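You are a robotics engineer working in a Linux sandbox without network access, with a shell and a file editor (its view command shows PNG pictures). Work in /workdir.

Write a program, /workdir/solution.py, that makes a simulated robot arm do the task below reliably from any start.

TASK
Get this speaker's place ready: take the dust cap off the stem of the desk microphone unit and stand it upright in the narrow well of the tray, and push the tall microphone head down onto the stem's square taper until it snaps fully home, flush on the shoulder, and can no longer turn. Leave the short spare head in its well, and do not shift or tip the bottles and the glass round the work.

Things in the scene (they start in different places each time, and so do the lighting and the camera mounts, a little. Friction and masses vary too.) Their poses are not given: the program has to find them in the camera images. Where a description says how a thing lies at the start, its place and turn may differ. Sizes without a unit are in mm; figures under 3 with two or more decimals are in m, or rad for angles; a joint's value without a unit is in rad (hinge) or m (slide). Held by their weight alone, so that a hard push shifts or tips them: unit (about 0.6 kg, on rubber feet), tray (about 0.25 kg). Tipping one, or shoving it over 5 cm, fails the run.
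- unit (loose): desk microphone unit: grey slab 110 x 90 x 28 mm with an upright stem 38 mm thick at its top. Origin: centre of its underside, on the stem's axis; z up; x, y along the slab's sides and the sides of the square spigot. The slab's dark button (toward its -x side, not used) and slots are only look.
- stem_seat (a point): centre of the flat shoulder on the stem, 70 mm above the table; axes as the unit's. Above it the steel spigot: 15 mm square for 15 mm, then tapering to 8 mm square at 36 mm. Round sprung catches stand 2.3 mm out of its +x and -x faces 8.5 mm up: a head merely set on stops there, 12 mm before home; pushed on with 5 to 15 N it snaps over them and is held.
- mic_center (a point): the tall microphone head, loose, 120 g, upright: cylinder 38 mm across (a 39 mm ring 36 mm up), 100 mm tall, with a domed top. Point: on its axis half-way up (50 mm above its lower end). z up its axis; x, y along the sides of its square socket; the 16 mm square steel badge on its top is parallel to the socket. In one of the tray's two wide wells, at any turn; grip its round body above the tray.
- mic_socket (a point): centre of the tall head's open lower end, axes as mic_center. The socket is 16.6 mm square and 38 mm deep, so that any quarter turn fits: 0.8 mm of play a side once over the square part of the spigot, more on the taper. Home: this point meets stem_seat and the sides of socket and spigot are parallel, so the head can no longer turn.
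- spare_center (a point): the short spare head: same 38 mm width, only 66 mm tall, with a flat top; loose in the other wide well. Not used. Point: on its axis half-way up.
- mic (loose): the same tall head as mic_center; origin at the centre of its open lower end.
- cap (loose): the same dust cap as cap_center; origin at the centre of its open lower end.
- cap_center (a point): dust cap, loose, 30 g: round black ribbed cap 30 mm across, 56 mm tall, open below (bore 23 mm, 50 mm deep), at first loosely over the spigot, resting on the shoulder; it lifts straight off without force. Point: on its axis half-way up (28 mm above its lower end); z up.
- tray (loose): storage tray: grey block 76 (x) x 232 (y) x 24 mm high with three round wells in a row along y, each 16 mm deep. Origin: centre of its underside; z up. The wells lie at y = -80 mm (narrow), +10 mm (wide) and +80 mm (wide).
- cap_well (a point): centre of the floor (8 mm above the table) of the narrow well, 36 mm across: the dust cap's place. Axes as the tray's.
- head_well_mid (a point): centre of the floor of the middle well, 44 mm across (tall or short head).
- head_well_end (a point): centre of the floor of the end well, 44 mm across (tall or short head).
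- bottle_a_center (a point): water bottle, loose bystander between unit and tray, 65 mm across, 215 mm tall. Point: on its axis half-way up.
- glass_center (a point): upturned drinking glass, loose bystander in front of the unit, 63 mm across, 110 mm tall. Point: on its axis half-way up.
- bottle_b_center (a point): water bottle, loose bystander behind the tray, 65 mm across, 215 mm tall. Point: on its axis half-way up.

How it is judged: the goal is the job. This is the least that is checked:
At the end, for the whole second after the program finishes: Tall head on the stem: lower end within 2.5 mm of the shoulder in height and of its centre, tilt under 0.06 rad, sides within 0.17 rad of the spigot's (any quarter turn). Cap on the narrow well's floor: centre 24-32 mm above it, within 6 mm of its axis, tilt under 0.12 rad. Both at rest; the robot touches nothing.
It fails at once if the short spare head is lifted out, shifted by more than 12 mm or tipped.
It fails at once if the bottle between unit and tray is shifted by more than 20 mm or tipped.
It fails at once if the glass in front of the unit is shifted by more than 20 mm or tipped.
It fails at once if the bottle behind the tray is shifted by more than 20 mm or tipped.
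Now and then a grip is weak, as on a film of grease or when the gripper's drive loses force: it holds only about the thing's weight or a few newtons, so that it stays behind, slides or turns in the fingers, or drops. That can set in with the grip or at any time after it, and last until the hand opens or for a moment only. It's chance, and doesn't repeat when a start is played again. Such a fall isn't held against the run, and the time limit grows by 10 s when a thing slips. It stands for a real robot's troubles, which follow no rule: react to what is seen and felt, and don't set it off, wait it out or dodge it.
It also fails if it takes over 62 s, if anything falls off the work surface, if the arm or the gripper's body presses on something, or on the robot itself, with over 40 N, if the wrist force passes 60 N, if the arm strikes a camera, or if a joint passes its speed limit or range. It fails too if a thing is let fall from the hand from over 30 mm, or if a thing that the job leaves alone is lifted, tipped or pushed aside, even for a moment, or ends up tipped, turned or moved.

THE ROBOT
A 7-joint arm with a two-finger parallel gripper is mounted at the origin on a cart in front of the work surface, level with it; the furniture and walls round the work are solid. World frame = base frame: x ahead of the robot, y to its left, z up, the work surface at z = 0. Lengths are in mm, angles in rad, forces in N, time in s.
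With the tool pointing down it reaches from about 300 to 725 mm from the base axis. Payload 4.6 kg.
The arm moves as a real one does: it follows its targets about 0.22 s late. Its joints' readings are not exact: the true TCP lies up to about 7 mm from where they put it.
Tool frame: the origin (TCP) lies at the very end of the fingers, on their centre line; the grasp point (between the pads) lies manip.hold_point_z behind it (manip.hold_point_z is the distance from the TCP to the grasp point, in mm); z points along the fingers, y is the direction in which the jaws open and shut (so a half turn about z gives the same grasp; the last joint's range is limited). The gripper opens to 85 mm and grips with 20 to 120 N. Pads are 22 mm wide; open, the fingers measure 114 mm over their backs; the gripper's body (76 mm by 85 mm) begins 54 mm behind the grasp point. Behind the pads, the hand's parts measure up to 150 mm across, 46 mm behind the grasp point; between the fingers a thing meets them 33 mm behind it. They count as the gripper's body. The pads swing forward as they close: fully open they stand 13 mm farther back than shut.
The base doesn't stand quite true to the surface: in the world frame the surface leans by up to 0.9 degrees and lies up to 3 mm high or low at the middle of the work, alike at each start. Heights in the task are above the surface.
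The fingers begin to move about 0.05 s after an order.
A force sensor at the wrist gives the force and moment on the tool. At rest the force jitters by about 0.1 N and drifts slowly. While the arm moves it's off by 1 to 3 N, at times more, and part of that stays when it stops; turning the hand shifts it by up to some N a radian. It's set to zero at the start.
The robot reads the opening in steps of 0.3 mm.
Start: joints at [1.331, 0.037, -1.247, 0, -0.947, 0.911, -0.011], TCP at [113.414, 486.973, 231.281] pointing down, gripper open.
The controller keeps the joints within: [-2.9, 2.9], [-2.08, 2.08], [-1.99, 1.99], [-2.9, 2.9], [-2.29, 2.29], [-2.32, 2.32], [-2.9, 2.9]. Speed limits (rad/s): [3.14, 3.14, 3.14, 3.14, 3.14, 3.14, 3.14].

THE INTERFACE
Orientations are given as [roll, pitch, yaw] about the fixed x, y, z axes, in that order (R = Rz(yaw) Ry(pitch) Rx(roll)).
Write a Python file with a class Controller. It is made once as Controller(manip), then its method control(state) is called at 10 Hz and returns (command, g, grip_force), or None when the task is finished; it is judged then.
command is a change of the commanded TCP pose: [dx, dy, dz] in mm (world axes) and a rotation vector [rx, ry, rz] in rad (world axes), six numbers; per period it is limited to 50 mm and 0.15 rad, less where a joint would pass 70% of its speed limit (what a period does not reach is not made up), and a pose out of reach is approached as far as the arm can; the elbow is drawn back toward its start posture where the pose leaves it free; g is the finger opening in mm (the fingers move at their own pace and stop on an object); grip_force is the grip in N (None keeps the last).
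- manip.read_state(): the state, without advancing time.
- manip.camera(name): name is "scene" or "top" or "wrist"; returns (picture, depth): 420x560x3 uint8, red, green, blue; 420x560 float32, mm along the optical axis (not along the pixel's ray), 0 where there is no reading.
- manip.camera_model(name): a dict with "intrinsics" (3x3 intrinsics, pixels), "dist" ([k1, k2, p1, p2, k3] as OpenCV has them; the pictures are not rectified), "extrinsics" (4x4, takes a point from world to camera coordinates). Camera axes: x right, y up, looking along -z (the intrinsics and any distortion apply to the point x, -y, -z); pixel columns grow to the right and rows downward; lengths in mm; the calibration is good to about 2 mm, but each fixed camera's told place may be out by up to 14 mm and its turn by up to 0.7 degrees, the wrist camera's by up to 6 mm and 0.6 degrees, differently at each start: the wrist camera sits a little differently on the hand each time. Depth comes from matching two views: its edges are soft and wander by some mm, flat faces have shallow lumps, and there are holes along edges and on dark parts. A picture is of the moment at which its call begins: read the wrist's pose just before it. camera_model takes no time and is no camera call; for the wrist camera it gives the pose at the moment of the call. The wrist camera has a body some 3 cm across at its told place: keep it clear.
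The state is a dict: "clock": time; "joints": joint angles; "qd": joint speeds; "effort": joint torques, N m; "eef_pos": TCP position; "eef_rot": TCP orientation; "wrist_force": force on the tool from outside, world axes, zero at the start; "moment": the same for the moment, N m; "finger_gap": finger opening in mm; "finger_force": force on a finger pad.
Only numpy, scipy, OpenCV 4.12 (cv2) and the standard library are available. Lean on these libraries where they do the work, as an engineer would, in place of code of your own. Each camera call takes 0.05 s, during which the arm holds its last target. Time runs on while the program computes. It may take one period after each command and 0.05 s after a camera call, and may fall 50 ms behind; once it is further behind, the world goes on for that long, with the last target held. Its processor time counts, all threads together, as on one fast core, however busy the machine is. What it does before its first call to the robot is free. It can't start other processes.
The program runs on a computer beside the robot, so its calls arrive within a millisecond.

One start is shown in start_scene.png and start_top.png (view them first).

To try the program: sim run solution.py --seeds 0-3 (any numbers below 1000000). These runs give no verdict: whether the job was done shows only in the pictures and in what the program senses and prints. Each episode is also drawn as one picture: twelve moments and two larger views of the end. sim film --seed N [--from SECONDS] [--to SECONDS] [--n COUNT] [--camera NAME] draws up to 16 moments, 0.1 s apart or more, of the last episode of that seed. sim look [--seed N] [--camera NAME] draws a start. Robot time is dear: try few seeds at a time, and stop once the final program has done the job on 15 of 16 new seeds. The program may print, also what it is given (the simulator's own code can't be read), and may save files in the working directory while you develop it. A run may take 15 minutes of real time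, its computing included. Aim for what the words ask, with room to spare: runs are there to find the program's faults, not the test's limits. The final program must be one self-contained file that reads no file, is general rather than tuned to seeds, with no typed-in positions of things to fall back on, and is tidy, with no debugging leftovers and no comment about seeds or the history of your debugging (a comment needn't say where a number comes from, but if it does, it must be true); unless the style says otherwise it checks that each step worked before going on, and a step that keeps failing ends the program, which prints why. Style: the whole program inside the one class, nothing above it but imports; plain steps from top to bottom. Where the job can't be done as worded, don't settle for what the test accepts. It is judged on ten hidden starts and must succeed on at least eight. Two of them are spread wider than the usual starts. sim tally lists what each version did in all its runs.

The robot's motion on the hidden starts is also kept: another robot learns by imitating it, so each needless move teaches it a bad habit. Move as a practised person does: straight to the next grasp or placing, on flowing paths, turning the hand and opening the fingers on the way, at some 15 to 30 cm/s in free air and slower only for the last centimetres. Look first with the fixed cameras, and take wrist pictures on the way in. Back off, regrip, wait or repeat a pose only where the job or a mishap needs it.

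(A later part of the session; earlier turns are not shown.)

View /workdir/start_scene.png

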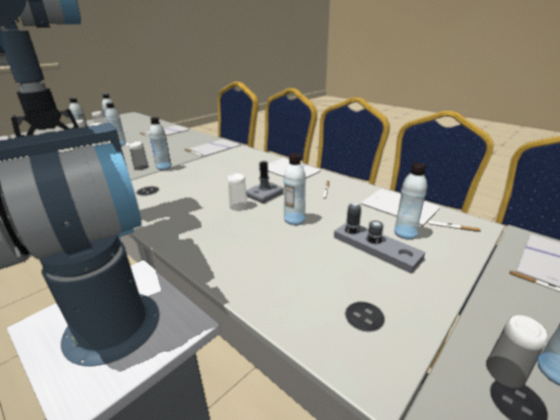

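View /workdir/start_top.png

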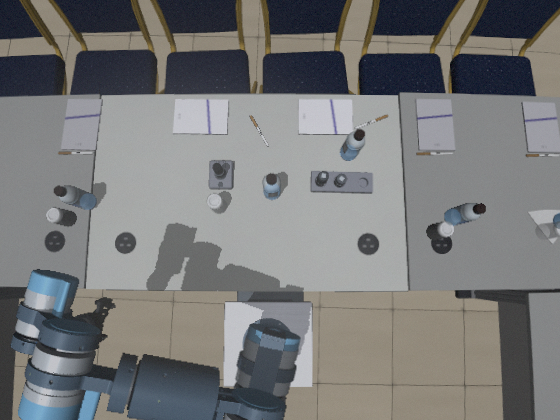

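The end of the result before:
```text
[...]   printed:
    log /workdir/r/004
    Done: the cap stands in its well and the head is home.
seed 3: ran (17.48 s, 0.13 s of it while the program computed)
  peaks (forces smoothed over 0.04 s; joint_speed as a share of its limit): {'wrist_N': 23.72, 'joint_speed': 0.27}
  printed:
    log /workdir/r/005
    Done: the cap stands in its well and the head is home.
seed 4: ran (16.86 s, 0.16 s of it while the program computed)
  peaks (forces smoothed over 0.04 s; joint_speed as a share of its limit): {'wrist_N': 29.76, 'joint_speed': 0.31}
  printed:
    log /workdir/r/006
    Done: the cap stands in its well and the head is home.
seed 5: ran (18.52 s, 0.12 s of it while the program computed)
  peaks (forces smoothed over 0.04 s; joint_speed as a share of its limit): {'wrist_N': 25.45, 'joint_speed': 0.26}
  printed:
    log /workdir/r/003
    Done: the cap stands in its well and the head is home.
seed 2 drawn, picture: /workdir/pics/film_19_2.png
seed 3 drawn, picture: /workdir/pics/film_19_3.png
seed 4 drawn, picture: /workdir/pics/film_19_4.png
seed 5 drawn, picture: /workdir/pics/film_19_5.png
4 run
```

View /workdir/pics/film_19_4.png

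```bash
cd /workdir; cat > tr.py <<'E'
import sys,re,numpy as np,cv2
ims=[]
for k in sys.argv[1:]:
    L=[l.split('|') for l in open('r/%03d/log'%int(k))]
    t=np.array([float(l[0].split()[0]) for l in L]);p=np.array([[float(x) for x in l[1].replace('y','').split()[1:]] for l in L]);ms=[int(l[5][:-3]) for l in L]
    im=np.full((420,1680,3),255,np.uint8)
    def pl(x,y,c):cv2.polylines(im,[np.c_[x,y].astype(np.int32)],False,c,1,cv2.LINE_AA)
    pl(280-p[:,1]*.5,420-p[:,0]*.5,(0,0,0));pl(280-p[:,1]*.5,420-p[:,2]*.5,(255,0,0))
    v=np.linalg.norm(np.diff(p[:,:3],axis=0),axis=1)/np.diff(t);s=1100/max(t[-1],18)
    pl(560+t[1:]*s,410-v,(0,0,255));pl(560+t*s,410-p[:,2],(255,0,0));pl(560+t*s,210-p[:,3]*60,(0,150,0))
    cv2.putText(im,k,(5,20),0,.7,(0,0,0));ims.append(im);print(k,'ms',sorted(ms)[-6:],'maxdt',np.diff(t)[1:].max().round(2),'minforce',min([float(l[4].split()[2]) for l in L if ' H ' in l[6]]))
cv2.imwrite('b.png',np.vstack(ims))
E
python3 tr.py 3 4 5 6; grep -E "press|release" r/006/log | cut -c1-170; grep push r/006/log | head -22| cut -d'|' -f7 | cut -c1-80
```

View /workdir/b.png

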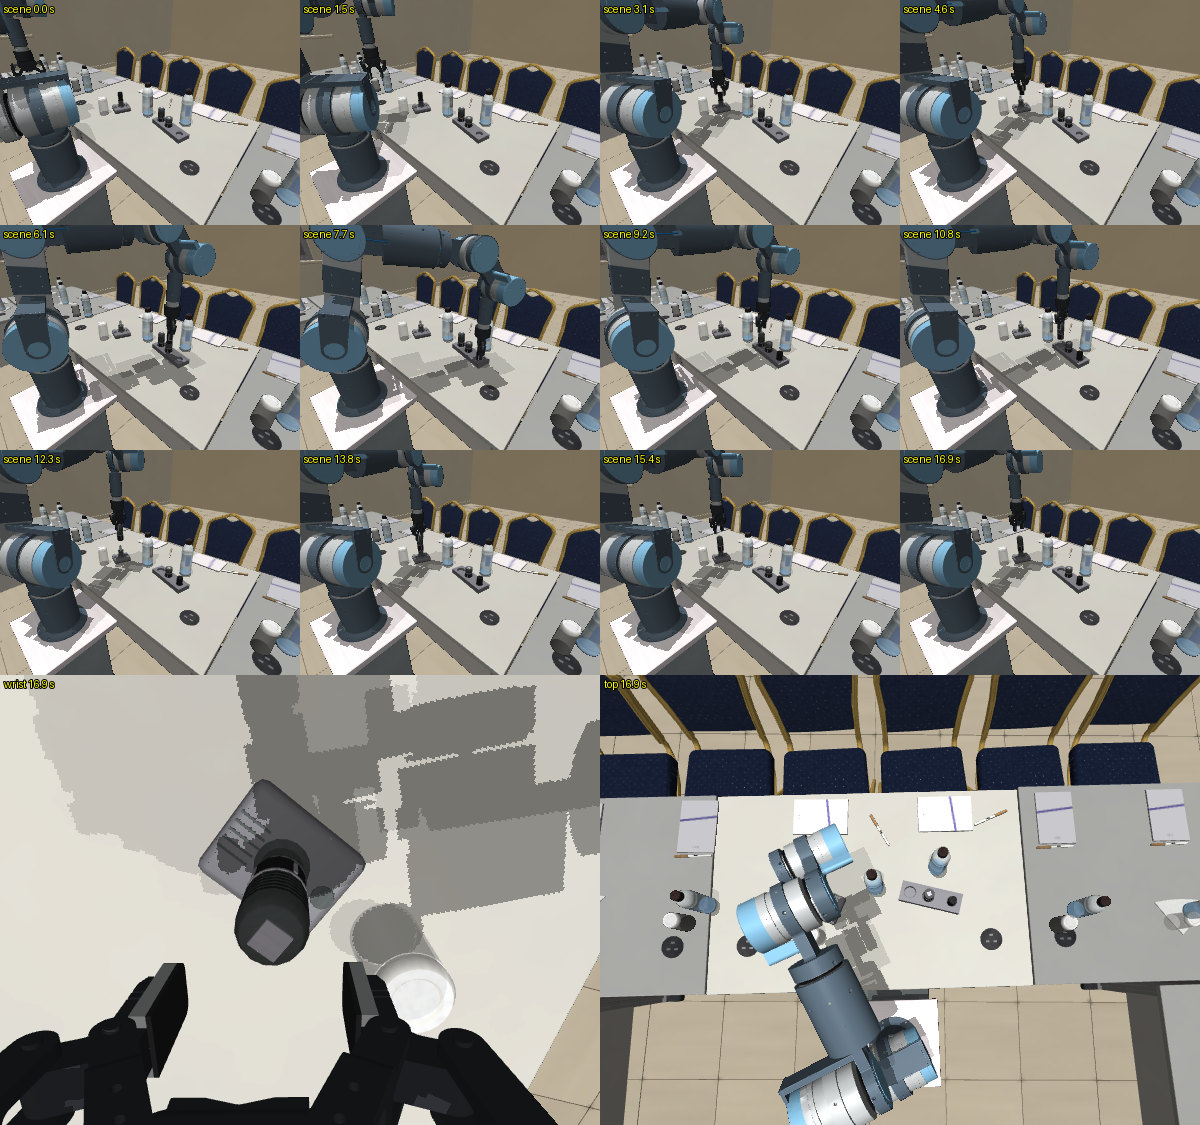

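```text
3 ms [102, 104, 104, 106, 117, 612] maxdt 0.2 minforce 30.0
4 ms [90, 92, 94, 97, 100, 818] maxdt 0.15 minforce 30.0
5 ms [102, 106, 117, 135, 145, 656] maxdt 0.2 minforce 30.0
6 ms [95, 97, 98, 99, 107, 800] maxdt 0.15 minforce 30.0
7.26 transfe/stand_c/release/wait_fo | p 508.3 -228.3 39.0 y -0.90 | t 508.1 -228.3 38.0 -0.90 | F 2.2 3.6 -0.0 | g 29.1 30 | 0ms |  U 502.3 233.6 2.8 2.724 T 528.4 -151.
7.36 transfe/stand_c/release/wait_fo | p 508.3 -228.3 38.7 y -0.90 | t 508.1 -228.3 38.0 -0.90 | F 2.1 3.5 0.2 | g 35.0 0 | 0ms |  U 502.3 233.6 2.8 2.724 T 528.4 -151.4 
12.56 transfe/push_he/press | p 501.4 232.5 192.6 y -1.31 | t 501.8 233.9 171.7 -1.31 | F 2.7 3.2 -1.8 | g 36.6 38 | 70ms | H -0.3 -0.1 -36.1 ax -0.013 -0.003 ht 2.462 U 
12.71 transfe/push_he/press | p 501.6 233.4 183.4 y -1.31 | t 501.8 233.9 165.0 -1.31 | F 2.8 3.4 -1.4 | g 36.6 38 | 67ms | H -0.1 -0.0 -36.0 ax -0.012 -0.003 ht 2.462 U 
12.86 transfe/push_he/press | p 501.8 233.8 176.2 y -1.31 | t 501.8 233.9 159.3 -1.31 | F 2.8 3.5 -1.3 | g 36.6 38 | 64ms | H -0.3 -0.1 -36.1 ax -0.012 -0.005 ht 2.462 U 
13.01 transfe/push_he/press | p 501.9 233.9 169.3 y -1.31 | t 501.8 233.9 154.3 -1.31 | F 3.1 3.3 -0.9 | g 36.6 38 | 62ms | H -0.3 -0.1 -36.1 ax -0.014 -0.004 ht 2.462 U 
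13.16 transfe/push_he/press | p 501.9 234.0 163.1 y -1.31 | t 501.8 233.9 150.0 -1.31 | F 3.2 3.1 -1.7 | g 36.6 38 | 55ms | H -0.4 -0.1 -36.0 ax -0.015 -0.004 ht 2.463 U 
13.31 transfe/push_he/press | p 501.9 234.0 157.7 y -1.31 | t 501.8 233.9 146.3 -1.31 | F 2.7 3.7 -1.0 | g 36.6 38 | 62ms | H -0.4 -0.0 -36.1 ax -0.016 -0.002 ht 2.463 U 
13.46 transfe/push_he/press | p 501.8 234.1 152.9 y -1.31 | t 501.8 233.9 143.1 -1.31 | F 2.5 3.5 -1.1 | g 36.6 38 | 66ms | H -0.3 0.0 -36.1 ax -0.015 -0.000 ht 2.460 U 5
13.61 transfe/push_he/press | p 501.8 234.1 149.0 y -1.31 | t 501.8 233.9 140.4 -1.31 | F 1.1 4.1 4.3 | g 36.6 39 | 72ms | H -0.1 -0.1 -36.1 ax -0.011 -0.004 ht 2.459 U 5
13.76 transfe/push_he/press | p 501.8 234.2 145.5 y -1.31 | t 501.8 233.9 138.5 -1.31 | F 1.0 3.6 0.8 | g 36.6 38 | 54ms | H -0.1 -0.1 -36.1 ax -0.007 -0.005 ht 2.459 U 5
13.91 transfe/push_he/press | p 501.6 234.1 142.1 y -1.31 | t 501.8 233.9 137.0 -1.31 | F 1.6 3.9 -3.7 | g 36.6 38 | 68ms | H -0.2 -0.0 -36.0 ax -0.008 -0.005 ht 2.458 U 
14.06 transfe/push_he/press | p 501.8 234.2 139.9 y -1.31 | t 501.8 233.9 135.8 -1.31 | F 2.4 3.5 -1.6 | g 36.6 39 | 59ms | H -0.3 -0.3 -36.1 ax -0.012 -0.006 ht 2.459 U 
14.21 transfe/push_he/press | p 501.9 234.2 138.3 y -1.31 | t 501.8 233.9 135.0 -1.31 | F 2.7 2.4 4.8 | g 36.6 39 | 0ms | H -0.3 -0.3 -36.1 ax -0.012 -0.006 ht 2.459 U 50
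14.31 transfe/push_he/press | p 502.2 234.4 138.1 y -1.31 | t 501.8 233.9 138.6 -1.31 | F -0.3 1.1 20.6 | g 36.6 41 | 0ms | H -0.3 -0.3 -36.1 ax -0.012 -0.006 ht 2.459 U 
14.41 transfe/push_he/release/wait_fo | p 502.4 234.5 138.0 y -1.31 | t 501.8 233.9 138.6 -1.31 | F -2.4 0.3 30.6 | g 36.6 42 | 0ms |  U 502.3 233.0 2.5 2.726 T 530.8 -15
14.51 transfe/push_he/release/wait_fo | p 502.4 234.5 137.8 y -1.31 | t 501.8 233.9 138.6 -1.31 | F 3.0 3.0 0.2 | g 42.5 0 | 0ms |  U 502.3 233.0 2.5 2.726 T 530.8 -150.4
 H -0.4 -0.0 -36.1 ax -0.008 -0.002 ht 2.456 U 502.3 233.6 2.8 2.724 T 530.8 -15
 H -0.3 0.1 -36.1 ax -0.012 0.001 ht 2.456 U 502.3 233.6 2.8 2.724 T 530.8 -150.
 H -0.3 -0.0 -36.1 ax -0.012 -0.001 ht 2.459 U 502.3 233.6 2.8 2.724 T 530.8 -15
 H -0.2 -0.2 -36.0 ax -0.012 -0.004 ht 2.459 U 502.3 233.6 2.8 2.724 T 530.8 -15
 H -0.1 0.0 -36.1 ax -0.012 -0.002 ht 2.460 U 502.3 233.6 2.8 2.724 T 530.8 -150
 H -0.4 0.0 -36.2 ax -0.014 -0.002 ht 2.461 U 502.3 233.6 2.8 2.724 T 530.8 -150
 H -0.5 0.0 -36.2 ax -0.016 -0.001 ht 2.460 U 502.3 233.6 2.8 2.724 T 530.8 -150
 H -0.4 -0.1 -36.2 ax -0.016 -0.004 ht 2.460 U 502.3 233.6 2.8 2.724 T 530.8 -15
 H -0.4 -0.4 -36.1 ax -0.015 -0.008 ht 2.461 U 502.3 233.6 2.8 2.724 T 530.8 -15
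 H -0.4 0.2 -36.1 ax -0.017 -0.001 ht 2.461 U 502.3 233.6 2.8 2.724 T 530.8 -150
 H -0.4 0.1 -36.1 ax -0.017 0.001 ht 2.461 U 502.3 233.6 2.8 2.724 T 530.8 -150.
 H -0.5 0.0 -35.9 ax -0.017 -0.002 ht 2.462 U 502.8 233.0 2.7 2.729 T 530.8 -150
 H -0.2 0.1 -36.1 ax -0.014 0.001 ht 2.462 U 502.6 232.5 2.7 2.734 T 530.8 -150.
 H -0.3 -0.0 -36.1 ax -0.013 -0.002 ht 2.462 U 502.3 232.8 2.6 2.727 T 530.8 -15
 H -0.1 0.1 -36.0 ax -0.011 0.001 ht 2.462 U 502.4 233.0 2.6 2.725 T 530.8 -150.
 H -0.4 0.1 -36.1 ax -0.014 0.000 ht 2.463 U 502.3 233.0 2.5 2.726 T 530.8 -150.
 H -0.3 -0.1 -36.1 ax -0.013 -0.003 ht 2.462 U 502.3 233.0 2.5 2.726 T 530.8 -15
 H -0.1 -0.0 -36.0 ax -0.012 -0.003 ht 2.462 U 502.3 233.0 2.5 2.726 T 530.8 -15
 H -0.3 -0.1 -36.1 ax -0.012 -0.005 ht 2.462 U 502.3 233.0 2.5 2.726 T 530.8 -15
 H -0.3 -0.1 -36.1 ax -0.014 -0.004 ht 2.462 U 502.3 233.0 2.5 2.726 T 530.8 -15
 H -0.4 -0.1 -36.0 ax -0.015 -0.004 ht 2.463 U 502.3 233.0 2.5 2.726 T 530.8 -15
 H -0.4 -0.0 -36.1 ax -0.016 -0.002 ht 2.463 U 502.3 233.0 2.5 2.726 T 530.8 -15
```

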